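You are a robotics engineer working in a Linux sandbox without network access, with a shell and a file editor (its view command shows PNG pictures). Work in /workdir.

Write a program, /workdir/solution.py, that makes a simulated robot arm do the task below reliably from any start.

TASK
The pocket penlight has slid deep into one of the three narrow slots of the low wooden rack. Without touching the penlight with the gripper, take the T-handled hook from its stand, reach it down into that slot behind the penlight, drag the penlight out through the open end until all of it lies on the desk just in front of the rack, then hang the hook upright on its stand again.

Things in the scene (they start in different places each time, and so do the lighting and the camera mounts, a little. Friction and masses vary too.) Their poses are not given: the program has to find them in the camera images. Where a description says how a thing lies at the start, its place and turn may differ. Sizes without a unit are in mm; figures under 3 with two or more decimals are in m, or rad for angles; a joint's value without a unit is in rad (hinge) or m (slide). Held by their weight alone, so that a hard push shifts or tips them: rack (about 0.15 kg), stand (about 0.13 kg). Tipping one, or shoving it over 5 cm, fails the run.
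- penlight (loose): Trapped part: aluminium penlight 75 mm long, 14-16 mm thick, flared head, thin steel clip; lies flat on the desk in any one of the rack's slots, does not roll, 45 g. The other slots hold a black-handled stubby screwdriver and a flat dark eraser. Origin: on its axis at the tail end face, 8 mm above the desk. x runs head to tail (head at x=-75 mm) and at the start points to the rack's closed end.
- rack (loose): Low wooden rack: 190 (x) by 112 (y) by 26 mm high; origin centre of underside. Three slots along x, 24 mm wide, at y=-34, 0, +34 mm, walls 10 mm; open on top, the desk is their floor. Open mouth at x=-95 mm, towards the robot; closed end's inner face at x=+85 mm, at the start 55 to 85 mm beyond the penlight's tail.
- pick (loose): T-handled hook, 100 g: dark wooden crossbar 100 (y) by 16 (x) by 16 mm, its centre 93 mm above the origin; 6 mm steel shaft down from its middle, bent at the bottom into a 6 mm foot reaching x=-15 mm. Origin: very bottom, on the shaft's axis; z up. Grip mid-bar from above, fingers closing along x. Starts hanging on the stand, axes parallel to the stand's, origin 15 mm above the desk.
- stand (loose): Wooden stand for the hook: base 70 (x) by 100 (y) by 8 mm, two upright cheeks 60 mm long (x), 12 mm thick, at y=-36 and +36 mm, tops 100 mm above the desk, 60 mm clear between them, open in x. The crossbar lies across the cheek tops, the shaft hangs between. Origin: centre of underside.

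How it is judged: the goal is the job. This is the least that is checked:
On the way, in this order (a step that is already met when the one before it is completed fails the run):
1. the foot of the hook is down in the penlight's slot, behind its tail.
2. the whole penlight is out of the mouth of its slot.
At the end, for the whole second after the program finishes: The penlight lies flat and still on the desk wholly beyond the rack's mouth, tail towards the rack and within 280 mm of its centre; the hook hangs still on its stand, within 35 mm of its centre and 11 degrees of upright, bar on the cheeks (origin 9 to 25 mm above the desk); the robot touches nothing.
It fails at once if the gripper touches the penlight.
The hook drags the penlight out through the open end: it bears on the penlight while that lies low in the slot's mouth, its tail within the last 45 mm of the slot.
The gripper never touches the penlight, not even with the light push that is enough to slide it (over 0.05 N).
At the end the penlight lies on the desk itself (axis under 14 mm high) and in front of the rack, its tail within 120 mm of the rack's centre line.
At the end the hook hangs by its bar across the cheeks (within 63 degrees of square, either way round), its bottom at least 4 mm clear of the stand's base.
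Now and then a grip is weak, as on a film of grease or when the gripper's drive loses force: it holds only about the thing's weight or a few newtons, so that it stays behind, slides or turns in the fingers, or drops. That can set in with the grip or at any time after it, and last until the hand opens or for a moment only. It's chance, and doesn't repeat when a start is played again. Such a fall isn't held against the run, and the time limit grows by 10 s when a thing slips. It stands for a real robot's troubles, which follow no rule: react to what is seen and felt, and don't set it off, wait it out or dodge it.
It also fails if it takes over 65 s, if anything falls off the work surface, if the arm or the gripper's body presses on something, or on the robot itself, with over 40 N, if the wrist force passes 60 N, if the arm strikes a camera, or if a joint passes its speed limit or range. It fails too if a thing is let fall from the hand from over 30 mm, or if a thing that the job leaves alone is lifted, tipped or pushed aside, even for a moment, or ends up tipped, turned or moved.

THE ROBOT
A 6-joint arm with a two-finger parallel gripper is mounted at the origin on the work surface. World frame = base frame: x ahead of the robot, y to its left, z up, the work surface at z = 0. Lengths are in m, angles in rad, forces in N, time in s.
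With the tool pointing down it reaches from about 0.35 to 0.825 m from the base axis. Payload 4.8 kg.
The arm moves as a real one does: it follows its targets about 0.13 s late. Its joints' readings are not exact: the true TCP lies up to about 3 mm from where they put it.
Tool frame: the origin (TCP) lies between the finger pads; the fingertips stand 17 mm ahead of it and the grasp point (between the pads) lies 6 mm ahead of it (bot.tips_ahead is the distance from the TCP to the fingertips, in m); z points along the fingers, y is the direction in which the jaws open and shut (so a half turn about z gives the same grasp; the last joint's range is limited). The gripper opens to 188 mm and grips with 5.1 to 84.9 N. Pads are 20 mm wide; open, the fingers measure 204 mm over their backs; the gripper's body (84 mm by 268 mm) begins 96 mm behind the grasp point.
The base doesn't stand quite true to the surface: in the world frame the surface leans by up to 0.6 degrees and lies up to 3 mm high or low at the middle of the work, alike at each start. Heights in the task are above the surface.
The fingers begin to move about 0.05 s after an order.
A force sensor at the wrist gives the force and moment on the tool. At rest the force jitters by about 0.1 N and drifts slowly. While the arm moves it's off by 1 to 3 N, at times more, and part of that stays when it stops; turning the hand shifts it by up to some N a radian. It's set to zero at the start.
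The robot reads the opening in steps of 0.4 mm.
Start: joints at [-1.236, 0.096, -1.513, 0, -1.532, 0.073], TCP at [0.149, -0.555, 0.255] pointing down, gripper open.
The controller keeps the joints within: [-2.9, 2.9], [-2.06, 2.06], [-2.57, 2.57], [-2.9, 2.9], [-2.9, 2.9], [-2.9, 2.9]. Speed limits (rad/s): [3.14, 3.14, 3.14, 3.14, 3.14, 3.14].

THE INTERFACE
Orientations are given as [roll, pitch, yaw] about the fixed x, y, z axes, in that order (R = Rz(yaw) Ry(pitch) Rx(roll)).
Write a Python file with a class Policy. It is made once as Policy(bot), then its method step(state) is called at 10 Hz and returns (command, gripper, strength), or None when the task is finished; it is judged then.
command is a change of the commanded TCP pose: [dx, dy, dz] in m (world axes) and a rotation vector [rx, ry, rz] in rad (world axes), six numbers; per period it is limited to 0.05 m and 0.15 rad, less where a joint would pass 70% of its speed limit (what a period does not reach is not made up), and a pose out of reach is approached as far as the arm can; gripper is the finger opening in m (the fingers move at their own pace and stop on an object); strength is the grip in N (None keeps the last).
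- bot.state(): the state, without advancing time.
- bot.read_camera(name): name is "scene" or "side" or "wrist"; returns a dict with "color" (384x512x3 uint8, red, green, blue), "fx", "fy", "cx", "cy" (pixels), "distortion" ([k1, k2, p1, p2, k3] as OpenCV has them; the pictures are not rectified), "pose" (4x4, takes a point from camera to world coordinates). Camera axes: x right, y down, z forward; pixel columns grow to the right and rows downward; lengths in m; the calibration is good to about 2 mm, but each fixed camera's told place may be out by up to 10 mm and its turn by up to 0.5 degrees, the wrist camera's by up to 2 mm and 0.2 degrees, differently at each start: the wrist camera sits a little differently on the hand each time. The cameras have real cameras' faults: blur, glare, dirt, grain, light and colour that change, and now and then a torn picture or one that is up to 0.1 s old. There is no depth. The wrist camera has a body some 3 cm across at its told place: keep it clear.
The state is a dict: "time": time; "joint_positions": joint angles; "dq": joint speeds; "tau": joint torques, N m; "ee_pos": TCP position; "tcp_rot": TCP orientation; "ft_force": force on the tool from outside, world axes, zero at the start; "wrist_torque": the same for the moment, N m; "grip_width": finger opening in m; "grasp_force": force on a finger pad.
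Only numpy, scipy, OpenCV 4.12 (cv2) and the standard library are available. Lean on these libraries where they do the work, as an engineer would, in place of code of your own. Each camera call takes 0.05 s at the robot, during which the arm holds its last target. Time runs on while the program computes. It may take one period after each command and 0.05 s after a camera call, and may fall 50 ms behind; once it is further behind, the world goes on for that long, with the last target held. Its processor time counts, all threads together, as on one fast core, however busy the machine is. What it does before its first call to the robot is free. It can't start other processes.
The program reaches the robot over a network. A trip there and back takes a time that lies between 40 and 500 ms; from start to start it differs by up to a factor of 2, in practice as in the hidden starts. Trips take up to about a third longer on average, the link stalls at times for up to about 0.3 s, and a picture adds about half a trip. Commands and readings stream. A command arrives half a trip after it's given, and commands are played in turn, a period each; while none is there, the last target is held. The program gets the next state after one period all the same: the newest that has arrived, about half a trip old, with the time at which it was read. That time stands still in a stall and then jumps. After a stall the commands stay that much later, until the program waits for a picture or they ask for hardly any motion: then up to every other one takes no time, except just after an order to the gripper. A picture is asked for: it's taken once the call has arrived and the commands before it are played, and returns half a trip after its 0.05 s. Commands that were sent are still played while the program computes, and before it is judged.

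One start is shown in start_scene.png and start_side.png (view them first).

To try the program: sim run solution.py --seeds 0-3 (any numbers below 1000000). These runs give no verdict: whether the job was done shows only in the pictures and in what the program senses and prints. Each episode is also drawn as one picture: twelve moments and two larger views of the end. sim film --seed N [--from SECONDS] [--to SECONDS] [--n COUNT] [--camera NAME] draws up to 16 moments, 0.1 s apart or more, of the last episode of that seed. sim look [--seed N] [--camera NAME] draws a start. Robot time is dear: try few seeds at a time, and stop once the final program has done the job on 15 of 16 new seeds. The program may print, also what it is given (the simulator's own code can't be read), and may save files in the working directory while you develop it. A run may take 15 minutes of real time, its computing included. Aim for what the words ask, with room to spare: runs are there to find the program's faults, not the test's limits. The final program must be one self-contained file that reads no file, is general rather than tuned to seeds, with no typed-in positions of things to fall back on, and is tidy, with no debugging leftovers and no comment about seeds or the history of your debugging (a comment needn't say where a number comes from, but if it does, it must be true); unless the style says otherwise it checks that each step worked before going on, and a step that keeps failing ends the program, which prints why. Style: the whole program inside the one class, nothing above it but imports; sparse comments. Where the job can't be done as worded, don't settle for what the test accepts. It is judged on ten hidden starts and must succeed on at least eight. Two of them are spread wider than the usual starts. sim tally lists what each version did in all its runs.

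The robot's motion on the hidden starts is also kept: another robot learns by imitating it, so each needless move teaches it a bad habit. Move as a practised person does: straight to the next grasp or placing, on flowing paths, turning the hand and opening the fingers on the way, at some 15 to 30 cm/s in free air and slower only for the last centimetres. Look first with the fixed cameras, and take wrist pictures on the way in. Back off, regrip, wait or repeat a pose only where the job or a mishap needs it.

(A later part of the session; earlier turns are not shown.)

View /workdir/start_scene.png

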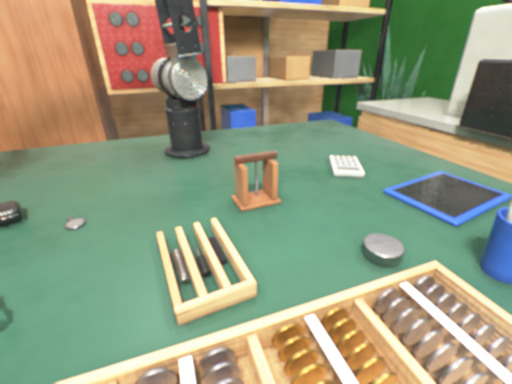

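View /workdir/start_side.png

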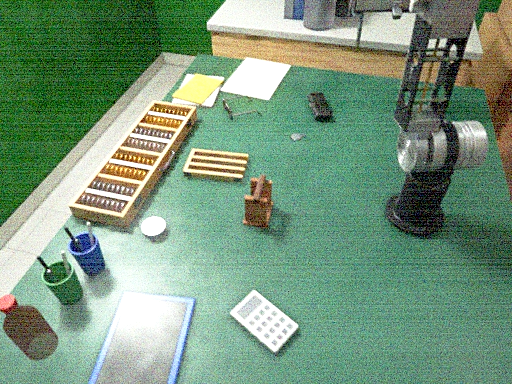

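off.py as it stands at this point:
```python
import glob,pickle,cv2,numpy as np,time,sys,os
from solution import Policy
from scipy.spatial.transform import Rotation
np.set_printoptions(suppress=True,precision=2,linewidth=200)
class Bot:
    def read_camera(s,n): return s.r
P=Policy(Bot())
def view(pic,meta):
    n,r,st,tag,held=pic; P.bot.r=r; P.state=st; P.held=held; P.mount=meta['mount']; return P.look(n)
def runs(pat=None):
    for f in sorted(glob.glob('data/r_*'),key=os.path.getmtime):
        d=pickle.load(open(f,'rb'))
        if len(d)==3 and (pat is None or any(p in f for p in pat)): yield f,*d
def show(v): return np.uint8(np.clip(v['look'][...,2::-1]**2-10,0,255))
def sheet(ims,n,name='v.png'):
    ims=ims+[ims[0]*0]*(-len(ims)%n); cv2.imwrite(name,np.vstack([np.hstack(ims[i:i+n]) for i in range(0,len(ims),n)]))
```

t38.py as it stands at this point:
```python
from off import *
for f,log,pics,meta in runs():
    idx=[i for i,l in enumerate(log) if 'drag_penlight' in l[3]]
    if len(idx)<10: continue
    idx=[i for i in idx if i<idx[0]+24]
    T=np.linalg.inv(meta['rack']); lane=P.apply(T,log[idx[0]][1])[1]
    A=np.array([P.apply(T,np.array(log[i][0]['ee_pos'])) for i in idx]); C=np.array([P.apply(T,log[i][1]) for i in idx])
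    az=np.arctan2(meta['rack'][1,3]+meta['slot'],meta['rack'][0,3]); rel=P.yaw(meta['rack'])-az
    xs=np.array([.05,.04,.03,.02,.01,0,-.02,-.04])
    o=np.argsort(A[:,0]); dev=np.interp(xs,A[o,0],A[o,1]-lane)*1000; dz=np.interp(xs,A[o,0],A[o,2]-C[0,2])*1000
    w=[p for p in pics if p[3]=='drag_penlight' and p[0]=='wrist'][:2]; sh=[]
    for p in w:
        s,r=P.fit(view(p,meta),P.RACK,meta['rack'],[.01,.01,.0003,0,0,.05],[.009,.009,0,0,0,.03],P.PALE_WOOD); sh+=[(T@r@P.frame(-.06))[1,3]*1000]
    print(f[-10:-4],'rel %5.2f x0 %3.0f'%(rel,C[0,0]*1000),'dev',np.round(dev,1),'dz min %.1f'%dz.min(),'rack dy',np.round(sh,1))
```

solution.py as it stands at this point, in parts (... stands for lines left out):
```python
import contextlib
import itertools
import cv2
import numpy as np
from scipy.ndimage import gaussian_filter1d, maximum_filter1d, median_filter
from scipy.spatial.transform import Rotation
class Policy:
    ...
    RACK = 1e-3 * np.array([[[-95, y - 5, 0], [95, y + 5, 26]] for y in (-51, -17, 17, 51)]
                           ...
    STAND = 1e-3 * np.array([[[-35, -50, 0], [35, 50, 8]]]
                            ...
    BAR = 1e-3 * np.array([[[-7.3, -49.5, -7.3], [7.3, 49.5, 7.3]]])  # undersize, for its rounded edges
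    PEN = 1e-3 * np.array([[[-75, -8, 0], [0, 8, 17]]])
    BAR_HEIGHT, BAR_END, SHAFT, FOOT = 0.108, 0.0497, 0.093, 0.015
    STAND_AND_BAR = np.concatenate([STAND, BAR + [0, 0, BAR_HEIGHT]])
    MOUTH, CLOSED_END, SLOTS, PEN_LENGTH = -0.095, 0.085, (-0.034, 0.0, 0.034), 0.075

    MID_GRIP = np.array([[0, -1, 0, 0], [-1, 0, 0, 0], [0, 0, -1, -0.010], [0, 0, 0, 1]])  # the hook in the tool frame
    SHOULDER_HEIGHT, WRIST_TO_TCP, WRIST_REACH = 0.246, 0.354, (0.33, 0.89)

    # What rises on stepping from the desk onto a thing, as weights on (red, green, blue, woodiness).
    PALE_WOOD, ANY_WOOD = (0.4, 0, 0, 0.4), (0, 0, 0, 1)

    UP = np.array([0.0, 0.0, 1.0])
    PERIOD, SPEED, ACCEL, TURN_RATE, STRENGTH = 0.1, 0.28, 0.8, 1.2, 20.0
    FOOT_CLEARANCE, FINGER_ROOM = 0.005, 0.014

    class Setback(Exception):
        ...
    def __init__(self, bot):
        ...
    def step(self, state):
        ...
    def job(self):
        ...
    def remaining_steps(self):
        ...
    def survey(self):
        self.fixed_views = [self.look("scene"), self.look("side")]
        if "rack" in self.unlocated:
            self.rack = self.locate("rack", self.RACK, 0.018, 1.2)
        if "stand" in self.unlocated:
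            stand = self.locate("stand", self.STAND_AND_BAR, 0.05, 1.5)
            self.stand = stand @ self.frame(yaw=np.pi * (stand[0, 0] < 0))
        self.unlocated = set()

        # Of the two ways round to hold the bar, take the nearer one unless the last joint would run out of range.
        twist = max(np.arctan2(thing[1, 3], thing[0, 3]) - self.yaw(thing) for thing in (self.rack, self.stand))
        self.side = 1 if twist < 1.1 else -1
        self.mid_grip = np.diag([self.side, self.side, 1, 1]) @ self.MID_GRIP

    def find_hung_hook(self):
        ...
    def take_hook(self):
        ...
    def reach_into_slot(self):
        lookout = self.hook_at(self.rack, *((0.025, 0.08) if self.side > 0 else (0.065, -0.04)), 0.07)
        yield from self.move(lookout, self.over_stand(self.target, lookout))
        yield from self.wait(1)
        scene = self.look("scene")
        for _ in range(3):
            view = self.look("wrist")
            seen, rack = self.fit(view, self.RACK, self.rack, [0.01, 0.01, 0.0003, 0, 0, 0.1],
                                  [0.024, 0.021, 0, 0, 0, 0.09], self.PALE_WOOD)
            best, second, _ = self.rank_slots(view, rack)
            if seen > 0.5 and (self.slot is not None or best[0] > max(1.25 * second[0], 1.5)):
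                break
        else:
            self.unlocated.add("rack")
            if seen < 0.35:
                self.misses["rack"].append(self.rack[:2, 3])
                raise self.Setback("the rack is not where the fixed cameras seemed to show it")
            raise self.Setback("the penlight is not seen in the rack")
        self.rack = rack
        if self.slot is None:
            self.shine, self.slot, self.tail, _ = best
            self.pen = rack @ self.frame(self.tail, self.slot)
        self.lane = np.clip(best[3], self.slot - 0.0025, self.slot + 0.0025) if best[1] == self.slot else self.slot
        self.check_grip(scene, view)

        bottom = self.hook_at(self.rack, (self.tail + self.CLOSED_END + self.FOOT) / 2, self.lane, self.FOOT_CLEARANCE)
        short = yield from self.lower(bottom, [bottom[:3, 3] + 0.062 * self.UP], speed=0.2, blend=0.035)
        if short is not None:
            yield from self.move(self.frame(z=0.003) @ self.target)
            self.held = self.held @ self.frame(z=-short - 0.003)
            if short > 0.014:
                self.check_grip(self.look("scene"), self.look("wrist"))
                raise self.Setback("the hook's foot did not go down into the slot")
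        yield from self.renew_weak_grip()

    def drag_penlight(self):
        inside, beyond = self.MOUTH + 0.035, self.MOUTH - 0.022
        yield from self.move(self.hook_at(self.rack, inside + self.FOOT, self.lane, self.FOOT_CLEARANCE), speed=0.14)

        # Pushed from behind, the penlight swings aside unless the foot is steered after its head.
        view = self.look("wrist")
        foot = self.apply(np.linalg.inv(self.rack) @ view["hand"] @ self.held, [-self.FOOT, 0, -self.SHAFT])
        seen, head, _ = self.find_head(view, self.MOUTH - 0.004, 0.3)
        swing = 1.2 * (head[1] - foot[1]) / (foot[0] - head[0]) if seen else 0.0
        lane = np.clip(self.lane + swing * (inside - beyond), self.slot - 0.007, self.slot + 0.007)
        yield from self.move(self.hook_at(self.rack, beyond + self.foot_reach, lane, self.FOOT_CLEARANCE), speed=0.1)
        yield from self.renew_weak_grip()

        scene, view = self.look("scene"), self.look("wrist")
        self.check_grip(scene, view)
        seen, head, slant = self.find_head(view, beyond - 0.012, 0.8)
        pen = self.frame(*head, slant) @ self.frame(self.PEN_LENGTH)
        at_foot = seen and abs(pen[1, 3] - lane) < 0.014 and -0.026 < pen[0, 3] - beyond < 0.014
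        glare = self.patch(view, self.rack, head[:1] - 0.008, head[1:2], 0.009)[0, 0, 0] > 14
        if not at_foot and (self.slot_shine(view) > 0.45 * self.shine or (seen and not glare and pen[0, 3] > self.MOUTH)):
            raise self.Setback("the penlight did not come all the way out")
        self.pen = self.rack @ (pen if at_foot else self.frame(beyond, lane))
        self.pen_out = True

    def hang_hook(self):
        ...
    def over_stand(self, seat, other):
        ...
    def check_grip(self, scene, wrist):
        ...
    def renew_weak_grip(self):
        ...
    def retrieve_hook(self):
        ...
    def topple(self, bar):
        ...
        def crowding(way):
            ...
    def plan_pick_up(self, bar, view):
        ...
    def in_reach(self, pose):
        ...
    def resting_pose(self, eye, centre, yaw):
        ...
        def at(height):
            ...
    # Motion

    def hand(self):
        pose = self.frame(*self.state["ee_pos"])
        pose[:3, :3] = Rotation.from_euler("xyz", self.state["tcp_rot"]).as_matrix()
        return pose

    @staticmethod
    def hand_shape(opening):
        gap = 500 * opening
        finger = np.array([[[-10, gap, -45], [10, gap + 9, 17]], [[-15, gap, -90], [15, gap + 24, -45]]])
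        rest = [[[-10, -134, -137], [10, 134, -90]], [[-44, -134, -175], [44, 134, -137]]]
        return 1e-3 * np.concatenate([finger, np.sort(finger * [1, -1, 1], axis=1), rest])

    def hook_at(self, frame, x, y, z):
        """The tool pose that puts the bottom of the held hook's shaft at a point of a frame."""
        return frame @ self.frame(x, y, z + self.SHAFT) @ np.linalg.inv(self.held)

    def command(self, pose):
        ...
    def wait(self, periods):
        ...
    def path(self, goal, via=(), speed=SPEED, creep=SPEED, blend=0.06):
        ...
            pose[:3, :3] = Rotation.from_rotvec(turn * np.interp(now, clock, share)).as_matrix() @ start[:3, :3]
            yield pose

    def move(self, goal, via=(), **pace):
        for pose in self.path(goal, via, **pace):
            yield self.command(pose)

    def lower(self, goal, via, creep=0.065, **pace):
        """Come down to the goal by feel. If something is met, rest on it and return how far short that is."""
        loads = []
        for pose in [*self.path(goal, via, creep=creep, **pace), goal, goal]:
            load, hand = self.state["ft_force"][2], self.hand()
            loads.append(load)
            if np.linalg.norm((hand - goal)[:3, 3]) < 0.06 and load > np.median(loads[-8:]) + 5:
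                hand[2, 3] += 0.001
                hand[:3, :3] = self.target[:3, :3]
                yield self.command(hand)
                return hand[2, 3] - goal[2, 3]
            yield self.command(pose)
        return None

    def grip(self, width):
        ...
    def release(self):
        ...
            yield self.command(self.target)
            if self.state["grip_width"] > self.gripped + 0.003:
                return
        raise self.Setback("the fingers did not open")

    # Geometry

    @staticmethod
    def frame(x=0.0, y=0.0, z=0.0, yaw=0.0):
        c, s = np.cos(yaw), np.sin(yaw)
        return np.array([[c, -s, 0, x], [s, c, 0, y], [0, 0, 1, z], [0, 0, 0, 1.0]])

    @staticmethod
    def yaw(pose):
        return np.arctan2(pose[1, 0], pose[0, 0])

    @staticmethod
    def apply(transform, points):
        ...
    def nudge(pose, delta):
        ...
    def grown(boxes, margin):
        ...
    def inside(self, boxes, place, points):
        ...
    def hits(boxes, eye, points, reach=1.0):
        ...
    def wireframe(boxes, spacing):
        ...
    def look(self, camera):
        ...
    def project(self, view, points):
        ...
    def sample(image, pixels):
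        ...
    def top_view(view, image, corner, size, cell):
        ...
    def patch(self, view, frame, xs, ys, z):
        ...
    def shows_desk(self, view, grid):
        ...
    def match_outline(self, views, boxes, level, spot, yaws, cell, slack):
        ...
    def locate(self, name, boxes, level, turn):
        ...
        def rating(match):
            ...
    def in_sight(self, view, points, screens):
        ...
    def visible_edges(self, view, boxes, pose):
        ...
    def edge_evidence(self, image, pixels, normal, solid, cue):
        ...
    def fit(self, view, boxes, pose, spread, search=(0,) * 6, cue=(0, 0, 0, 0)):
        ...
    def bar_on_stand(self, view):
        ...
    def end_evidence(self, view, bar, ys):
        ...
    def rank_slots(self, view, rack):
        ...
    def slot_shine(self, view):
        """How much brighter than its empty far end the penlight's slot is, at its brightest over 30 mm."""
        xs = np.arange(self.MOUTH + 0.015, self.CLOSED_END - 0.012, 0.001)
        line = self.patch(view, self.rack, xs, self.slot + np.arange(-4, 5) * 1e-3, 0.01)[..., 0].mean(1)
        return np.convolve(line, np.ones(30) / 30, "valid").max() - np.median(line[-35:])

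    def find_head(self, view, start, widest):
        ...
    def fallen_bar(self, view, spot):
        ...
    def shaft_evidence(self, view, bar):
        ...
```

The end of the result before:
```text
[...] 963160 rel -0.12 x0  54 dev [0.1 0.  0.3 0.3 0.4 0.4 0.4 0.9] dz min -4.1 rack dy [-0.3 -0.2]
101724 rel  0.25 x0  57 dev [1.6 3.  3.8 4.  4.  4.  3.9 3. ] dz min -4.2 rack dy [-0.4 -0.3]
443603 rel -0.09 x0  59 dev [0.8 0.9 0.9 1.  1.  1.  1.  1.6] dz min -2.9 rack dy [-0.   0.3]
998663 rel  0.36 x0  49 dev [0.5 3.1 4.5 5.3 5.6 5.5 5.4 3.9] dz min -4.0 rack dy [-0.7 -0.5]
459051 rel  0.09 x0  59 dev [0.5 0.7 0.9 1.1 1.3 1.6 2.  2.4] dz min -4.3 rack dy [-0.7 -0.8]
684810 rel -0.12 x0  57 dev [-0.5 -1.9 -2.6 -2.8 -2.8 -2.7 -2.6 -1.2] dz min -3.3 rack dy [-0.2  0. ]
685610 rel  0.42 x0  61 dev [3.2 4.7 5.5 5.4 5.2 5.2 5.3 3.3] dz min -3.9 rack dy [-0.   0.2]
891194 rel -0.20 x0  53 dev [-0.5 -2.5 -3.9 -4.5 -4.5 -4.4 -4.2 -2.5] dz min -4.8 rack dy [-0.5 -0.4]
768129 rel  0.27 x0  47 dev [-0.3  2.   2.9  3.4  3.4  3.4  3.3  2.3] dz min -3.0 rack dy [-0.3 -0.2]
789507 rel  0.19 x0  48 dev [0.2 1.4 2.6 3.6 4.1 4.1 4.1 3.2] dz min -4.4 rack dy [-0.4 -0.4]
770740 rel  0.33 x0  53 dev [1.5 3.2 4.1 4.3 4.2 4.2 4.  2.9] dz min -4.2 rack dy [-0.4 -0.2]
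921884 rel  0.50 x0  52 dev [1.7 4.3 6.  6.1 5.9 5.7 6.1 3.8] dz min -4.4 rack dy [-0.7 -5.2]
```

```bash
cd /workdir && cat > t39.py <<'E'
from off import *
for f,log,pics,meta in runs(['921884','998663','508040','891194','339818','598567','792564']):
    idx=[i for i,l in enumerate(log) if 'drag_penlight' in l[3]]
    if not idx: continue
    r=range(idx[0]-16,idx[0]+19); az=lambda p:np.arctan2(p[1],p[0])*1000; a0=az(log[idx[0]-1][1])
    r0=np.hypot(*log[idx[0]-1][1][:2])
    print(f)
    for name,vals in(('t',[(log[i][0]['time']-log[idx[0]][0]['time'])*10 for i in r]),('cmd',[az(log[i][1])-a0 for i in r]),('act',[az(log[i][0]['ee_pos'])-a0 for i in r]),('tau1',[log[i][0]['tau'][0]*10 for i in r]),('rc',[(np.hypot(*log[i][1][:2])-r0)*1000 for i in r]),('ra',[(np.hypot(*log[i][0]['ee_pos'][:2])-r0)*1000 for i in r])):
        print('%4s'%name,''.join('%5.0f'%v for v in vals))
E
python3 t39.py
```

```text
data/r_321598567.pkl
   t   -20  -19  -18  -17  -12  -11  -10   -9   -8   -7   -6   -5   -4   -3   -2   -1    0    1    2    3    4    5    6    7    8    9   11   12   13   14   15   15   17   24   25
 cmd    80   75   75   71   56   33   13    2    0    0    0    0    0    0    0    0   -1   -4   -7  -11  -14  -18  -22  -26  -27  -29  -34  -39  -44  -50  -55  -58  -58  -57  -54
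 act   147  117   89   80   77   76   75   56   33   11   -6   -3   -1   -1   -1   -1   -1   -1   -1   -1   -2   -3   -5   -8  -12  -16  -22  -25  -28  -33  -37  -37  -48  -56  -56
tau1   -40  -39   14  -39  -39  -47  -97  -41  -41  -38   -8  -18    7   19   28   36   45   52   49   24  -12  -49  -45  -44  -43  -42  -43  -43  -45  -42  -42  -42  -40  -42  -41
  rc   -17  -16  -16  -15  -12   -7   -3   -0   -0    0    0    0    0    0    0    0   -4  -15  -28  -42  -55  -68  -82  -93  -96 -100 -110 -119 -129 -138 -147 -151 -151 -150 -149
  ra   -42  -32  -23  -17  -15  -15  -16  -12   -7   -3    2    3    2    0   -0   -0   -0    0   -1   -6  -17  -30  -43  -56  -70  -83  -96  -97 -101 -110 -117 -117 -139 -151 -151
data/r_427792564.pkl
   t   -21  -20  -19  -18  -17  -11  -10   -9   -8   -7   -6   -5   -4   -3   -2   -1    0    1    2    3    4    5    6    7    8    9   10   13   14   15   16   17   18   19   24
 cmd    96   81   76   76   70   52   24    6    0    0    0    0    0    0    0    0    1    5   10   15   20   26   32   38   43   44   46   49   52   55   58   62   63   63   63
 act   241  199  160  123   94   77   77   76   55   29    6   -3   -3   -2   -2   -2   -1   -1   -0    2    4   10   16   21   27   33   38   52   50   49   49   51   54   58   67
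tau1   -46  -46  -42  -39  -20  -19  -46  -81  -41  -39  -38  -44  -22   -1   15   28   42   45   42   45   54   40   41   41   42   42   40   28   21   35   46   43   42   41    3
  rc     2    8   10   10    9    6    3    1    0    0    0    0    0    0    0    0   -3  -13  -25  -38  -50  -63  -75  -87  -97 -100 -104 -114 -124 -133 -143 -153 -157 -157 -156
  ra   -39  -29  -19   -8    1   10   10   10    8    4    1   -1   -0    0    0   -0   -0    0   -0   -3  -13  -25  -37  -49  -62  -74  -86 -100 -101 -103 -107 -117 -127 -138 -157
data/r_703508040.pkl
   t   -21  -20  -19  -18  -12  -11  -10   -9   -8   -7   -6   -5   -4   -3   -2   -1    0    1    2    3    4    5    6    7    8    9   10   13   14   15   16   17   18   19   24
 cmd    91   85   85   80   64   39   15    2    0    0    0    0    0    0    0    0    1    4    8   13   17   22   27   32   36   38   39   42   46   50   54   57   59   59   59
 act   178  140  106   91   85   85   85   76   49   23   -1   -1   -1   -1   -1   -1   -1    0    1    2    4    8   12   17   22   27   31   45   43   42   41   43   47   52   65
tau1   -41  -40  -13  -44   12  -48  -47  -83  -44  -39   23  -43   -4   19   39   45   42   42   44   45   44   43   42   42   42   42   41   25   13   45   45   45   41   42  -44
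  rc    -1    0    0    0   -0   -0   -0   -0   -0    0    0    0    0    0    0    0   -4  -15  -29  -43  -56  -70  -84  -97 -108 -112 -116 -126 -135 -145 -155 -164 -168 -168 -167
  ra   -28  -19  -10   -4    1    1    0    0    1    1    0   -1   -0   -0    0   -0   -0    0   -0   -3  -14  -26  -38  -52  -67  -80  -93 -112 -113 -114 -123 -132 -143 -153 -169
data/r_49998663.pkl
   t   -21  -15  -14  -13  -12  -11  -10   -9   -8   -7   -6   -5   -4   -3   -2   -1    0    1    2    3    4    5    6    7    8    9   12   12   13   14   15   17   18   23   24
 cmd   149  134  110   85   60   35   14    2    0    0    0    0    0    0    0    0   -2   -7  -14  -20  -28  -35  -43  -49  -51  -54  -62  -70  -78  -87  -95  -99  -99  -98  -95
 act   160  155  155  153  138  113   87   61   36   13   -3   -2   -2   -2   -2   -2   -1   -0    0   -0   -2   -6  -11  -18  -26  -33  -45  -49  -54  -61  -69  -78  -86 -101 -101
tau1   -36  -41  -47  -82  -48  -51  -42  -41  -40  -39   -0  -24    9   31   50   45   42   42   31  -43  -46  -45  -46  -42  -42  -41  -40  -43  -45  -42  -42  -42  -42   21   45
  rc   -46  -42  -36  -29  -21  -13   -5   -1   -0    0    0    0    0    0    0    0   -4  -14  -27  -40  -53  -65  -78  -88  -92  -95 -104 -113 -121 -130 -138 -142 -141 -141 -140
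  ra   -49  -47  -47  -47  -42  -36  -28  -21  -12   -6   -1    2    3    1   -0   -1   -1   -0   -1   -4  -15  -27  -39  -52  -65  -77  -92  -93  -95 -104 -112 -121 -130 -142 -142
data/r_404891194.pkl
   t   -21  -20  -19  -18  -17  -11  -10   -9   -8   -7   -6   -5   -4   -3   -2   -1    0    1    2    3    4    5    6    7    8    9   10   12   13   14   15   16   17   18   23
 cmd   -44  -59  -64  -64  -58  -42  -19   -4   -0    0    0    0    0    0    0    0    1    3    7   11   14   18   22   27   30   31   33   39   44   50   56   62   64   64   64
 act    73   35   -2  -36  -56  -64  -63  -53  -35  -13    6    6    4    4    4    4    3    2    2    1    1    1    4    8   12   16   20   29   32   35   40   46   52   58   67
tau1   -45  -42  -40  -39  -20   29   63   61   48   39  -26   26   -7  -28  -45  -46  -41  -41  -28   38   46   45   45   41   42   41   40   39   46   45   44   42   42   41  -25
  rc   -15  -12  -10  -10  -10   -7   -3   -1   -0    0    0    0    0    0    0    0   -3  -13  -25  -37  -50  -62  -75  -87  -96  -99 -103 -112 -122 -131 -141 -150 -154 -153 -153
  ra   -39  -33  -26  -20  -15  -10  -10   -9   -5   -2    3    4    1   -0   -0   -0   -0    0   -1   -5  -15  -26  -38  -51  -63  -75  -88  -99 -101 -104 -113 -123 -133 -143 -154
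data/r_675921884.pkl
   t   -20  -15  -14  -13  -12  -11  -10   -9   -8   -7   -6   -5   -4   -3   -2   -1    0    1    2    3    4    5    6    7    8    9   12   13   14   15   16   17   18   23   24
 cmd   147  132  108   83   59   36   15    3    0    0    0    0    0    0    0    0   -3  -11  -20  -31  -41  -52  -64  -74  -77  -81  -89  -99 -108 -118 -128 -132 -132 -131 -127
 act   157  152  152  151  138  114   87   62   39   18   -1   -1   -1   -1   -1   -1   -1   -1   -0   -1   -4   -9  -18  -29  -40  -52  -71  -74  -79  -87  -98 -108 -118 -135 -135
tau1   -32    7  -46  -47  -43  -55  -41  -42  -40  -39   19  -39   -7   13   30   46   45   42   26  -46  -46  -45  -40  -41  -42  -40  -42  -45  -55  -45  -41  -41  -41   45   45
  rc   -71  -65  -55  -43  -32  -20   -9   -2   -0    0    0    0    0    0    0    0   -4  -14  -26  -39  -51  -63  -75  -85  -88  -92 -100 -108 -117 -125 -133 -137 -136 -136 -135
  ra   -76  -72  -73  -71  -64  -53  -42  -31  -19   -8   -2    0    2    1    0   -1   -1   -0   -1   -4  -14  -25  -37  -49  -62  -75  -88  -90  -93  -99 -109 -118 -126 -137 -137
```

```bash
cd /workdir && cat > t40.py <<'E'
from off import *
for f,log,pics,meta in runs():
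    w=[p for p in pics if p[3]=='drag_penlight' and p[0]=='wrist']
    if len(w)<2 or meta.get('shine') is None: continue
    v=view(w[1],meta); P.slot=meta['slot']; P.rack=meta['rack']; a=P.slot_shine(v)
    t0=time.process_time(); s,r=P.fit(v,P.RACK,meta['rack'],[.01,.01,.0003,0,0,.05],[.009,.009,0,0,0,.06],P.PALE_WOOD); dt=time.process_time()-t0
    P.rack=r; b=P.slot_shine(v); c=[q[0] for q in P.rank_slots(v,r) if q[1]==P.slot][0]
    seen,head,sl=P.find_head(v,P.MOUTH-.034,.8); pen=P.frame(*head,sl)@P.frame(.075)
    print(f[-10:-4],'fit %.2f %.3f'%(s,dt),(np.linalg.inv(meta['rack'])@r)[:2,3]*1000,'shine %.1f old %.2f refit %.2f rank %.2f'%(meta['shine'],a/meta['shine'],b/meta['shine'],c/meta['shine']),seen,(pen[:2,3]-[P.MOUTH,P.slot])*1000,round(sl,2))
E
python3 t40.py
```

```text
598888 fit 0.85 0.043 [-3.78 -0.94] shine 5.4 old 0.35 refit 0.40 rank -0.00 True [-24.74   7.7 ] -0.15
598567 fit 0.87 0.039 [-3.51 -0.5 ] shine 11.4 old 0.00 refit 0.01 rank -0.17 True [-22.46  -4.87] 0.1
598575 fit 0.85 0.042 [-4.65 -0.64] shine 6.4 old 0.12 refit 0.11 rank -0.08 True [-22.46   4.87] -0.1
598572 fit 0.74 0.032 [-2.05  0.41] shine 7.7 old 0.02 refit 0.01 rank -0.02 False [ 23.84 -33.88] -0.5
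047680 fit 0.84 0.044 [-2.7  -1.28] shine 13.7 old 0.00 refit 0.00 rank -0.02 True [-23.07  -5.43] 0.15
555774 fit 0.87 0.043 [-4.66 -0.33] shine 4.3 old 0.05 refit 0.04 rank -0.30 True [-24.   2.] 0.0
044966 fit 0.91 0.033 [-4.26 -0.7 ] shine 8.8 old 0.02 refit 0.02 rank -0.07 True [-18.28  -6.46] 0.1
262993 fit 0.92 0.044 [-2.34 -0.24] shine 6.0 old -0.00 refit -0.01 rank -0.51 True [-25.04   0.9 ] 0.1
792564 fit 0.78 0.041 [-2.27  0.24] shine 13.5 old 0.06 refit 0.06 rank 0.01 True [-27.36  -7.34] -0.05
172722 fit 0.86 0.034 [-2.   -0.52] shine 4.0 old 0.16 refit 0.17 rank -0.04 True [-25.94  -0.2 ] 0.1
669705 fit 0.88 0.042 [-2.21 -0.23] shine 9.9 old 0.01 refit 0.01 rank -0.04 True [-23.99  -4.09] 0.2
061374 fit 0.90 0.027 [-2.73 -0.51] shine 9.5 old 0.00 refit 0.00 rank -0.09 True [-24.35  -6.07] 0.1
927215 fit 0.92 0.031 [-3.06 -1.73] shine 9.3 old 0.10 refit 0.14 rank 0.08 True [-21.26  -6.76] 0.1
655499 fit 0.71 0.033 [-5.09 -1.16] shine 5.2 old 0.38 refit 0.01 rank -0.35 True [-21.82  -9.77] 0.2
508040 fit 0.87 0.051 [-3.68 -0.6 ] shine 2.8 old 0.02 refit 0.01 rank -0.07 True [-21.56  -3.78] 0.1
765282 fit 0.91 0.049 [-2.46 -1.4 ] shine 6.1 old 0.07 refit 0.07 rank 0.03 True [-14.81  -6.45] 0.25
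455173 fit 0.91 0.068 [-3.67 -6.04] shine 4.7 old 0.21 refit 1.14 rank 1.74 False [40.7  -9.02] -0.2
963160 fit 0.91 0.061 [-2.07 -0.76] shine 5.3 old 0.39 refit 0.33 rank 0.21 True [-24.15  -8.06] 0.1
101724 fit 0.75 0.038 [-2.32 -0.87] shine 11.0 old 0.02 refit 0.00 rank -0.05 False [ 31.27 -10.57] -0.1
443603 fit 0.80 0.045 [-0.52  0.06] shine 13.5 old 0.11 refit 0.11 rank 0.07 True [-38.1   -4.14] 0.25
998663 fit 0.85 0.041 [-2.45 -1.01] shine 13.1 old 0.03 refit 0.05 rank 0.06 True [-23.22  -4.44] 0.15
459051 fit 0.81 0.038 [-2.51 -1.36] shine 8.4 old 0.04 refit 0.02 rank -0.20 True [-40.46  -3.35] 0.2
684810 fit 0.89 0.030 [-3.77  0.16] shine 10.1 old 0.11 refit 0.12 rank -0.11 True [-18.67   6.24] -0.05
685610 fit 0.65 0.034 [-3.44  0.15] shine 3.7 old 0.70 refit 0.65 rank 0.60 True [-20.67  -2.68] 0.1
891194 fit 0.81 0.024 [-4.2  -0.14] shine 10.7 old 0.02 refit 0.02 rank -0.14 True [-21.27   5.64] 0.05
768129 fit 0.81 0.029 [-0.97 -0.43] shine 7.8 old 0.22 refit 0.21 rank -0.03 True [-17.83   1.86] 0.3
789507 fit 0.82 0.039 [-2.3  -0.87] shine 10.3 old 0.01 refit 0.01 rank -0.00 True [-34.77  -6.28] 0.2
770740 fit 0.87 0.028 [-2.19 -0.58] shine 8.6 old 0.00 refit 0.00 rank -0.30 True [-36.  -6.] 0.0
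921884 fit 0.86 0.039 [-1.42 -3.82] shine 9.1 old 0.02 refit 0.52 rank 0.79 False [13.95 57.98] 0.8
```

```bash
cd /workdir && cp solution.py v_ring.py && python3 - <<'E'
s=open('solution.py').read()
s=s.replace('''        yield from self.move(self.hook_at(self.rack, inside + self.FOOT, self.lane, self.FOOT_CLEARANCE), speed=0.14)
''','''        halfway = self.hook_at(self.rack, inside + self.FOOT, self.lane, self.FOOT_CLEARANCE)

        # Friction makes the base joint lag, and the foot stray sideways, if the joint's torque first has to turn round.
        torque = self.state["tau"][0] * np.sign(self.bearing(halfway) - self.bearing(self.target))
        lag = self.BASE_LAG * np.interp(torque, [-self.BASE_FRICTION, self.BASE_FRICTION], [1, 0])
        yield from self.pull(halfway, 0.14, lag)
''')
s=s.replace('''        yield from self.move(self.hook_at(self.rack, beyond + self.foot_reach, lane, self.FOOT_CLEARANCE), speed=0.1)
''','''        yield from self.pull(self.hook_at(self.rack, beyond + self.foot_reach, lane, self.FOOT_CLEARANCE), 0.1, lag)
''')
s=s.replace('''        self.check_grip(scene, view)
        seen, head, slant =''','''        self.check_grip(scene, view)
        seen, rack = self.fit(view, self.RACK, self.rack, [0.01, 0.01, 0.0003, 0, 0, 0.05],
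                              [0.009, 0.009, 0, 0, 0, 0.06], self.PALE_WOOD)
        if seen > 0.5:
            self.rack = rack
        seen, head, slant =''')
s=s.replace('''        """How much brighter than its empty far end the penlight's slot is, at its brightest over 30 mm."""''','''        """How much brighter than its empty far end the penlight's slot is, over 30 mm or a penlight's length."""''')
s=s.replace('''        return np.convolve(line, np.ones(30) / 30, "valid").max() - np.median(line[-35:])
''','''        whole = next(shine for shine, slot, _, _ in self.rank_slots(view, self.rack) if slot == self.slot)
        return max(whole, np.convolve(line, np.ones(30) / 30, "valid").max() - np.median(line[-35:]))
''')
s=s.replace('''    def lower(self, goal''','''    def pull(self, goal, speed, lag):
        """Move in a straight line, with the base joint commanded ahead by the time it lags."""
        poses = list(self.path(goal, speed=speed))
        rates = np.diff([self.bearing(pose) for pose in [*poses, goal]]) / self.PERIOD
        for pose, rate in zip(poses, rates):
            yield self.command(self.frame(yaw=lag * rate) @ pose)

    def lower(self, goal''')
s=s.replace('''    @staticmethod
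    def apply(''','''    @staticmethod
    def bearing(pose):
        return np.arctan2(pose[1, 3], pose[0, 3])

    @staticmethod
    def apply(''')
s=s.replace('max(np.arctan2(thing[1, 3], thing[0, 3]) - self.yaw(thing)','max(self.bearing(thing) - self.yaw(thing)')
s=s.replace('''(0.33, 0.89)
''','''(0.33, 0.89)
    BASE_FRICTION, BASE_LAG = 4.0, 0.12
''')
open('solution.py','w').write(s)
E
diff v_ring.py solution.py | grep -c '^>'; cat > wrap2.py <<'E'
_P2 = Policy
class Policy(_P2):
    def pull(s,g,v,lag):
        s.note('lag',lag); yield from super().pull(g,v,lag)
    def find_head(s,*a):
        r=super().find_head(*a); s.note('head',r[0],r[1]*1000,r[2]); return r
    def slot_shine(s,v):
        r=super().slot_shine(v); s.note('shine',r,s.shine); return r
E
cat solution.py wrap.py wrap2.py > dev.py; sim run dev.py --seeds 212; sim run dev.py --seeds 201;  sim run dev.py --seeds 205; python3 t38.py | tail -3; python3 t40.py | tail -3
```

```text
27
seed 212: ran (18.55 s, 0.73 s of it while the program computed)
  peaks (forces smoothed over 0.04 s; joint_speed as a share of its limit): {'wrist_N': 3.9, 'joint_speed': 0.26}
  printed:
    data/r_936996506.pkl
      10.4 lag 0.12
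      11.3 head True [-132.02  -24.96    0.  ] -0.15
      11.3 lag 0.12
      12.2 head True [-195.42  -20.66    0.  ] -0.05
    Done: the penlight is out and the hook hangs on its stand.
seed 212 drawn, picture: /workdir/pics/film_107_212.png
1 run
seed 201: ran (17.47 s, 0.74 s of it while the program computed)
  peaks (forces smoothed over 0.04 s; joint_speed as a share of its limit): {'wrist_N': 4.04, 'joint_speed': 0.3}
  printed:
    data/r_966096786.pkl
      9.8 lag 0.12
      10.8 head True [-132.   -4.    0.] -0.0
      10.8 lag 0.12
      11.6 head True [-195.02    1.3     0.  ] -0.05
    Done: the penlight is out and the hook hangs on its stand.
seed 201 drawn, picture: /workdir/pics/film_108_201.png
1 run
seed 205: ran (18.4 s, 0.73 s of it while the program computed)
  peaks (forces smoothed over 0.04 s; joint_speed as a share of its limit): {'wrist_N': 6.85, 'joint_speed': 0.31}
  printed:
    data/r_994232707.pkl
      10.4 lag 0.1
      11.4 head True [-133.01    0.7     0.  ] -0.05
      11.4 lag 0.1
      12.3 head True [-194.77   -5.59    0.  ] 0.1
    Done: the penlight is out and the hook hangs on its stand.
seed 205 drawn, picture: /workdir/pics/film_109_205.png
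1 run
996506 rel  0.50 x0  50 dev [ 5.6  4.2  1.9 -0.  -1.5 -1.6 -1.2  4.2] dz min -4.3 rack dy [-0.1  0.1]
096786 rel  0.29 x0  50 dev [3.7 3.4 2.8 2.4 2.1 1.9 2.2 4.2] dz min -4.6 rack dy [0.3 0.1]
232707 rel  0.08 x0  56 dev [0.3 0.3 0.3 0.3 0.2 0.2 0.2 0.5] dz min -3.4 rack dy [0.2 0.1]
996506 fit 0.91 0.028 [0.13 0.05] shine 9.3 old 0.01 refit 0.01 rank -0.09 True [-25.51   9.59] -0.05
096786 fit 0.89 0.031 [0.32 0.13] shine 8.6 old 0.09 refit 0.09 rank 0.06 True [-26.11  -2.4 ] -0.05
232707 fit 0.87 0.032 [0.21 0.08] shine 7.6 old 0.11 refit 0.12 rank -0.30 True [-26.14   1.79] 0.1
```

```bash
cd /workdir && sed -i "s/lane=P.apply(T,log\[idx\[0\]\]\[1\])\[1\]/lane=P.apply(T,log[idx[0]-1][1])[1]/" t38.py && python3 t38.py | tail -5; sed -i "s/runs(\['921884'.*\]):/runs(['996506','096786']):/" t39.py; python3 t39.py
```

```text
770740 rel  0.33 x0  53 dev [1.5 3.2 4.1 4.3 4.2 4.2 4.  2.9] dz min -4.2 rack dy [-0.4 -0.2]
921884 rel  0.50 x0  52 dev [1.7 4.3 6.  6.1 5.9 5.7 6.1 3.8] dz min -4.4 rack dy [-0.7 -5.2]
996506 rel  0.50 x0  50 dev [-0.  -1.5 -3.8 -5.7 -7.2 -7.2 -6.9 -1.5] dz min -4.3 rack dy [-0.1  0.1]
096786 rel  0.29 x0  50 dev [ 0.1 -0.2 -0.8 -1.2 -1.5 -1.7 -1.4  0.6] dz min -4.6 rack dy [0.3 0.1]
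232707 rel  0.08 x0  56 dev [-0.4 -0.4 -0.4 -0.5 -0.5 -0.5 -0.5 -0.2] dz min -3.4 rack dy [0.2 0.1]
data/r_936996506.pkl
   t   -21  -15  -14  -13  -12  -11  -10   -9   -8   -7   -6   -5   -4   -3   -2   -1    0    1    2    3    4    5    6    7    8    9   12   13   14   15   16   17   18   19   24
 cmd   147  132  108   83   59   36   15    3    0    0    0    0    0    0    0    0  -12  -22  -33  -43  -54  -66  -76  -78  -77  -86  -92  -99 -105 -112 -119 -120 -120 -120 -119
 act   157  152  152  152  139  114   87   62   39   18   -1   -1   -1   -1   -1   -1   -1   -1   -1   -3  -13  -28  -43  -54  -65  -73  -76  -77  -81  -87  -96 -103 -111 -116 -121
tau1   -32   14  -46  -47  -43  -56  -41  -42  -40  -39   19  -40   -8   12   29   44   45   41  -46  -46  -40  -40  -41  -45  -40  -37  -32  -45  -45  -42  -41  -42  -41  -40   46
  rc   -71  -65  -55  -43  -32  -20   -9   -2   -0    0    0    0    0    0    0    0   -4  -14  -26  -39  -51  -63  -75  -85  -88  -91  -99 -107 -115 -123 -131 -138 -141 -141 -140
  ra   -77  -72  -73  -71  -64  -54  -43  -31  -19   -8   -2    0    2    1    0   -1   -1   -0   -1   -4  -14  -26  -38  -50  -62  -74  -89  -89  -91  -97 -106 -114 -123 -130 -141
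data/r_966096786.pkl
   t   -22  -21  -20  -13  -12  -11  -10   -9   -8   -7   -6   -5   -4   -3   -2   -1    0    1    2    3    4    5    6    7    8    9   12   13   14   15   16   17   18   22   23
 cmd   119  119  114   97   72   45   20    4    0    0    0    0    0    0    0    0   -7  -13  -19  -26  -32  -39  -45  -46  -46  -56  -62  -69  -76  -83  -85  -85  -85  -84  -81
 act   231  192  154  119  119  118  103   79   48   22   -2   -2   -2   -2   -2   -3   -1   -1   -0   -2   -7  -13  -19  -26  -33  -38  -43  -45  -50  -59  -67  -75  -81  -87  -86
tau1   -43  -39  -39    2  -46  -48  -44  -56  -41  -39   18  -44   -4   22   45   45   42   41  -49  -46  -45  -41  -42  -42  -41  -40  -44  -46  -45  -40  -41  -41  -39   46   45
  rc   -39  -39  -38  -33  -25  -16   -8   -2   -0    0    0    0    0    0    0    0   -4  -14  -27  -41  -54  -67  -80  -90  -94  -97 -106 -116 -125 -134 -143 -147 -146 -146 -145
  ra   -60  -56  -50  -39  -39  -37  -31  -24  -15   -7   -2    2    3    2   -0   -1   -1   -0   -1   -5  -15  -27  -40  -52  -66  -79  -94  -95  -97 -105 -115 -125 -134 -147 -147
```

```bash
cd /workdir && cat > t41.py <<'E'
from off import *
for f,log,pics,meta in runs(['921884','996506','096786','998663']):
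    idx=[i for i,l in enumerate(log) if 'drag_penlight' in l[3]]
    r=range(idx[0]-7,idx[0]+19); az=lambda p:np.arctan2(p[1],p[0])*1000; a0=az(log[idx[0]-1][1]); q0=np.array(log[idx[0]][0]['joint_positions'])
    print(f,q0)
    rows=[('t',[(log[i][0]['time']-log[idx[0]][0]['time'])*100 for i in r]),('cmd',[az(log[i][1])-a0 for i in r]),('act',[az(log[i][0]['ee_pos'])-a0 for i in r])]
    rows+=[('q%d'%(j+1),[(log[i][0]['joint_positions'][j]-q0[j])*1000 for i in r]) for j in (0,3,5)]
    rows+=[('dq1',[log[i][0]['dq'][0]*1000 for i in r])]+[('tau%d'%(j+1),[log[i][0]['tau'][j]*10 for i in r]) for j in(0,3)]
    for name,vals in rows: print('%4s'%name,''.join('%6.1f'%v if abs(v)<100 else '%6.0f'%v for v in vals))
E
python3 t41.py
```

```text
data/r_49998663.pkl [-0.22  0.53 -1.3  -0.   -1.32  1.3 ]
   t  -70.0 -60.0 -50.0 -40.0 -30.0 -20.0 -10.0   0.0  10.0  20.0  30.0  40.0  50.0  60.0  70.0  80.0  90.0   115   125   135   145   155   165   175   226   236
 cmd    0.0   0.0   0.0   0.0   0.0   0.0   0.0  -1.7  -7.0 -13.6 -20.4 -27.5 -34.9 -42.6 -49.2 -51.4 -54.5 -62.1 -70.1 -78.4 -86.9 -95.4 -99.0 -98.8 -98.2 -94.8
 act   12.8  -3.4  -2.1  -2.2  -2.3  -2.4  -2.2  -1.1  -0.1   0.1  -0.5  -2.1  -5.7 -11.1 -18.2 -25.6 -32.9 -45.5 -48.6 -53.6 -61.1 -69.3 -77.8 -86.3  -101  -101
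  q1   13.8  -1.3  -0.9  -0.9  -0.9  -0.9  -0.8   0.0   0.9   1.1   0.9   0.1  -2.4  -6.7 -12.5 -18.6 -24.6 -35.5 -38.6 -43.3 -49.8 -57.0 -64.4 -71.8 -85.0 -85.0
  q4    1.2  -2.0  -0.8  -0.9  -1.0  -1.0  -0.6   0.0   0.1   0.0  -0.0   0.1   0.1   0.2   0.1   0.1   0.1   0.1   0.1   0.1   0.1   0.1   0.1   0.1   0.1   0.1
  q6   19.7   6.9   1.9   0.4   0.0  -0.0   0.0   0.0  -0.0  -0.3  -2.3  -6.2 -11.2 -16.7 -22.5 -28.5 -34.4 -41.3 -42.6 -46.3 -51.8 -58.3 -65.4 -72.7 -82.9 -82.9
 dq1   -228 -32.7  -2.7   1.3   3.4  -0.0   4.4  10.3   8.2  -3.5  -3.1 -21.1 -31.8 -50.5 -59.0 -64.1 -58.3 -24.0 -37.4 -59.2 -70.3 -73.2 -74.2 -72.6   0.4   1.4
tau1  -39.0  -0.5 -24.1   8.6  30.9  49.7  45.4  42.1  41.9  31.3 -42.8 -45.7 -45.1 -46.1 -41.5 -41.5 -41.0 -40.3 -43.3 -45.1 -41.9 -41.9 -41.9 -41.6  20.6  44.9
tau4  -18.9  -8.9  -7.1  -5.1  -2.6  -0.2  -1.6  -1.6  -1.2  -1.1  -0.7  -0.6  -0.5  -0.2  -0.8  -1.1  -1.1  -0.6  -1.0  -0.5  -0.6  -0.8  -1.2  -1.1  -1.6  -1.5
data/r_675921884.pkl [-0.25  0.41 -1.46 -0.01 -1.28  1.17]
   t  -70.0 -60.0 -50.0 -40.0 -30.0 -20.0 -10.0   0.0  10.0  20.0  30.0  40.0  50.0  60.0  70.0  80.0  90.0   117   127   137   146   157   167   177   228   238
 cmd    0.0   0.0   0.0   0.0   0.0   0.0   0.0  -2.6 -10.5 -20.4 -30.6 -41.2 -52.2 -63.7 -73.7 -77.1 -80.6 -89.4 -98.7  -108  -118  -128  -132  -132  -131  -127
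 act   17.9  -1.2  -1.4  -1.2  -1.3  -1.4  -1.5  -1.4  -0.5  -0.3  -0.7  -3.6  -8.8 -18.3 -29.4 -40.4 -51.7 -70.8 -74.0 -78.8 -87.1 -97.8  -108  -118  -135  -135
  q1   18.9   0.8  -0.0  -0.1  -0.1  -0.1  -0.1   0.0   0.8   1.1   0.9  -1.0  -5.0 -13.2 -22.9 -32.4 -42.1 -59.5 -62.7 -67.2 -74.4 -83.8 -92.4  -101  -117  -117
  q4    2.2  -0.9  -0.1  -0.0  -0.0  -0.0  -0.0   0.0  -0.0  -0.1   0.1  -0.0  -0.0  -0.0  -0.0  -0.0  -0.1   0.1   0.1   0.3   0.1  -0.1  -0.1  -0.1  -0.0  -0.0
  q6   18.7   6.8   1.8   0.4   0.0  -0.0  -0.0   0.0  -0.0  -0.5  -3.5  -9.5 -17.3 -25.9 -35.0 -44.5 -54.0 -66.0 -67.4 -71.3 -77.3 -85.7 -94.0  -103  -114  -114
 dq1   -214 -68.1   5.7  -3.2   0.2   1.4   2.6   3.4  10.2  -1.4  -3.8 -30.9 -50.8  -102 -94.2 -98.5 -91.0 -31.1 -35.3 -63.5 -83.9 -85.5 -86.5 -84.1   1.2   9.6
tau1  -38.9  19.3 -39.4  -6.7  13.3  29.9  45.6  45.0  41.9  25.9 -46.1 -45.9 -45.4 -40.0 -41.0 -41.8 -40.3 -42.0 -45.5 -54.6 -44.8 -41.3 -41.5 -41.3  45.0  45.3
tau4  -17.7  -7.4 -10.6 -10.4  -9.8  -9.6  -9.5  -9.0  -8.4  -8.5  -8.4  -8.2  -8.3  -8.6  -8.2  -9.0  -8.8  -9.3 -10.1 -10.3 -11.0 -11.3 -11.8 -11.8 -13.5 -13.9
data/r_936996506.pkl [-0.25  0.41 -1.46 -0.01 -1.28  1.17]
   t  -70.0 -60.0 -50.0 -40.0 -30.0 -20.0 -10.0   0.0  10.0  20.0  30.0  40.0  50.0  60.0  70.0  80.0  90.0   117   127   137   146   157   166   177   186   241
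 cmd    0.0   0.0   0.0   0.0   0.0   0.0   0.0 -12.1 -22.3 -32.6 -43.3 -54.5 -66.0 -75.7 -77.9 -77.2 -86.0 -92.4 -98.8  -105  -112  -119  -120  -120  -120  -119
 act   18.1  -1.0  -1.4  -1.2  -1.3  -1.4  -1.5  -1.4  -0.6  -0.6  -2.8 -13.3 -28.3 -42.7 -53.7 -64.7 -73.0 -76.4 -77.4 -81.1 -87.4 -95.9  -103  -111  -116  -121
  q1   19.1   0.9   0.0  -0.0  -0.1  -0.1  -0.1   0.0   0.7   0.9  -1.1 -10.5 -24.4 -37.5 -47.0 -56.7 -63.4 -65.1 -66.0 -69.5 -75.1 -82.2 -88.1 -94.7 -99.3  -102
  q4    2.3  -0.8  -0.1   0.0   0.0  -0.0   0.0   0.0   0.0  -0.0   0.1  -0.1   0.1   0.1   0.0  -0.0  -0.1   0.0   0.0   0.1  -0.0  -0.0  -0.0  -0.0  -0.0  -0.0
  q6   18.7   6.8   1.8   0.4   0.0   0.0   0.0   0.0   0.0  -0.6  -3.9 -10.1 -18.1 -26.7 -35.8 -45.4 -54.8 -66.0 -67.0 -69.3 -73.0 -78.3 -83.0 -88.8 -93.8  -102
 dq1   -214 -70.3   2.2   0.3   1.6   2.3  -4.4   5.1   7.6  -4.2 -32.1  -140  -139  -123 -91.3 -93.6 -34.7  -0.2 -19.3 -52.1 -67.3 -65.4 -62.6 -60.3 -38.4   1.8
tau1  -39.4  18.6 -39.9  -8.1  12.1  28.8  44.3  44.8  41.3 -46.4 -46.1 -40.0 -40.5 -40.7 -45.4 -39.9 -37.5 -31.5 -45.4 -45.3 -42.5 -41.4 -41.5 -41.3 -40.1  45.6
tau4  -17.9  -7.0 -10.3 -10.3  -9.9  -9.4  -8.8  -8.7  -8.7  -8.4  -8.3  -8.5  -9.1  -8.5  -8.5  -9.1  -9.0  -9.3  -9.5  -9.8 -10.0 -10.2 -10.7 -10.8 -11.0 -12.5
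data/r_966096786.pkl [-0.16  0.41 -1.46 -0.01 -1.28  1.36]
   t  -70.0 -60.0 -50.0 -40.0 -30.0 -20.0 -10.8   0.0  10.0  20.0  30.0  40.0  50.0  60.0  69.2  80.0  90.0   116   126   136   146   156   166   176   224   234
 cmd    0.0   0.0   0.0   0.0   0.0   0.0   0.0  -7.1 -13.2 -19.3 -25.7 -32.4 -39.4 -45.1 -46.4 -46.0 -55.8 -62.5 -69.3 -76.3 -83.4 -85.5 -84.9 -84.7 -84.3 -80.7
 act   21.6  -1.8  -2.0  -2.2  -2.3  -2.5  -2.5  -1.5  -0.5  -0.4  -1.8  -6.6 -13.0 -19.5 -25.5 -32.7 -38.0 -42.7 -45.0 -50.3 -58.6 -66.8 -74.7 -81.5 -86.6 -86.3
  q1   22.5   1.1  -0.8  -1.0  -1.1  -1.0  -1.0   0.0   0.9   1.1  -0.3  -4.0  -9.2 -14.2 -19.0 -24.5 -28.2 -30.9 -33.2 -38.2 -45.3 -52.1 -58.6 -64.0 -67.1 -66.8
  q4    2.4  -2.6  -0.0  -0.2   0.0  -0.0  -0.0   0.0  -0.0  -0.1   0.7   0.6   0.6   0.5   0.6   0.6   0.6   0.6   0.6   0.6   0.6   0.6   0.6   0.5   0.6   0.6
  q6   20.8   7.9   3.2   0.9   0.3   0.1   0.1   0.0  -0.0  -0.4  -2.1  -5.3  -9.5 -14.0 -18.4 -23.8 -28.8 -34.6 -35.6 -38.1 -42.3 -47.3 -52.6 -58.1 -65.8 -65.8
 dq1   -256 -75.0   7.8  -1.1  -0.2  -1.0   2.0  10.1   6.3   0.1 -25.3 -50.3 -50.5 -52.0 -54.7 -45.9 -25.6  -9.5 -34.4 -66.7 -68.8 -67.6 -63.1 -42.2   0.4  11.0
tau1  -39.3  18.4 -44.5  -3.8  22.4  44.6  44.8  42.1  41.4 -48.6 -45.9 -45.2 -41.2 -42.2 -42.3 -40.9 -39.6 -44.1 -45.8 -45.0 -40.3 -41.4 -41.4 -39.4  45.6  45.2
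tau4  -18.6  -7.1  -8.7  -7.4  -5.8  -4.4  -3.6  -2.3  -1.0  -0.1  -1.5  -1.9  -2.0  -2.2  -2.2  -2.5  -2.9  -2.8  -2.5  -3.4  -3.1  -3.7  -4.0  -4.5  -5.8  -5.8
```

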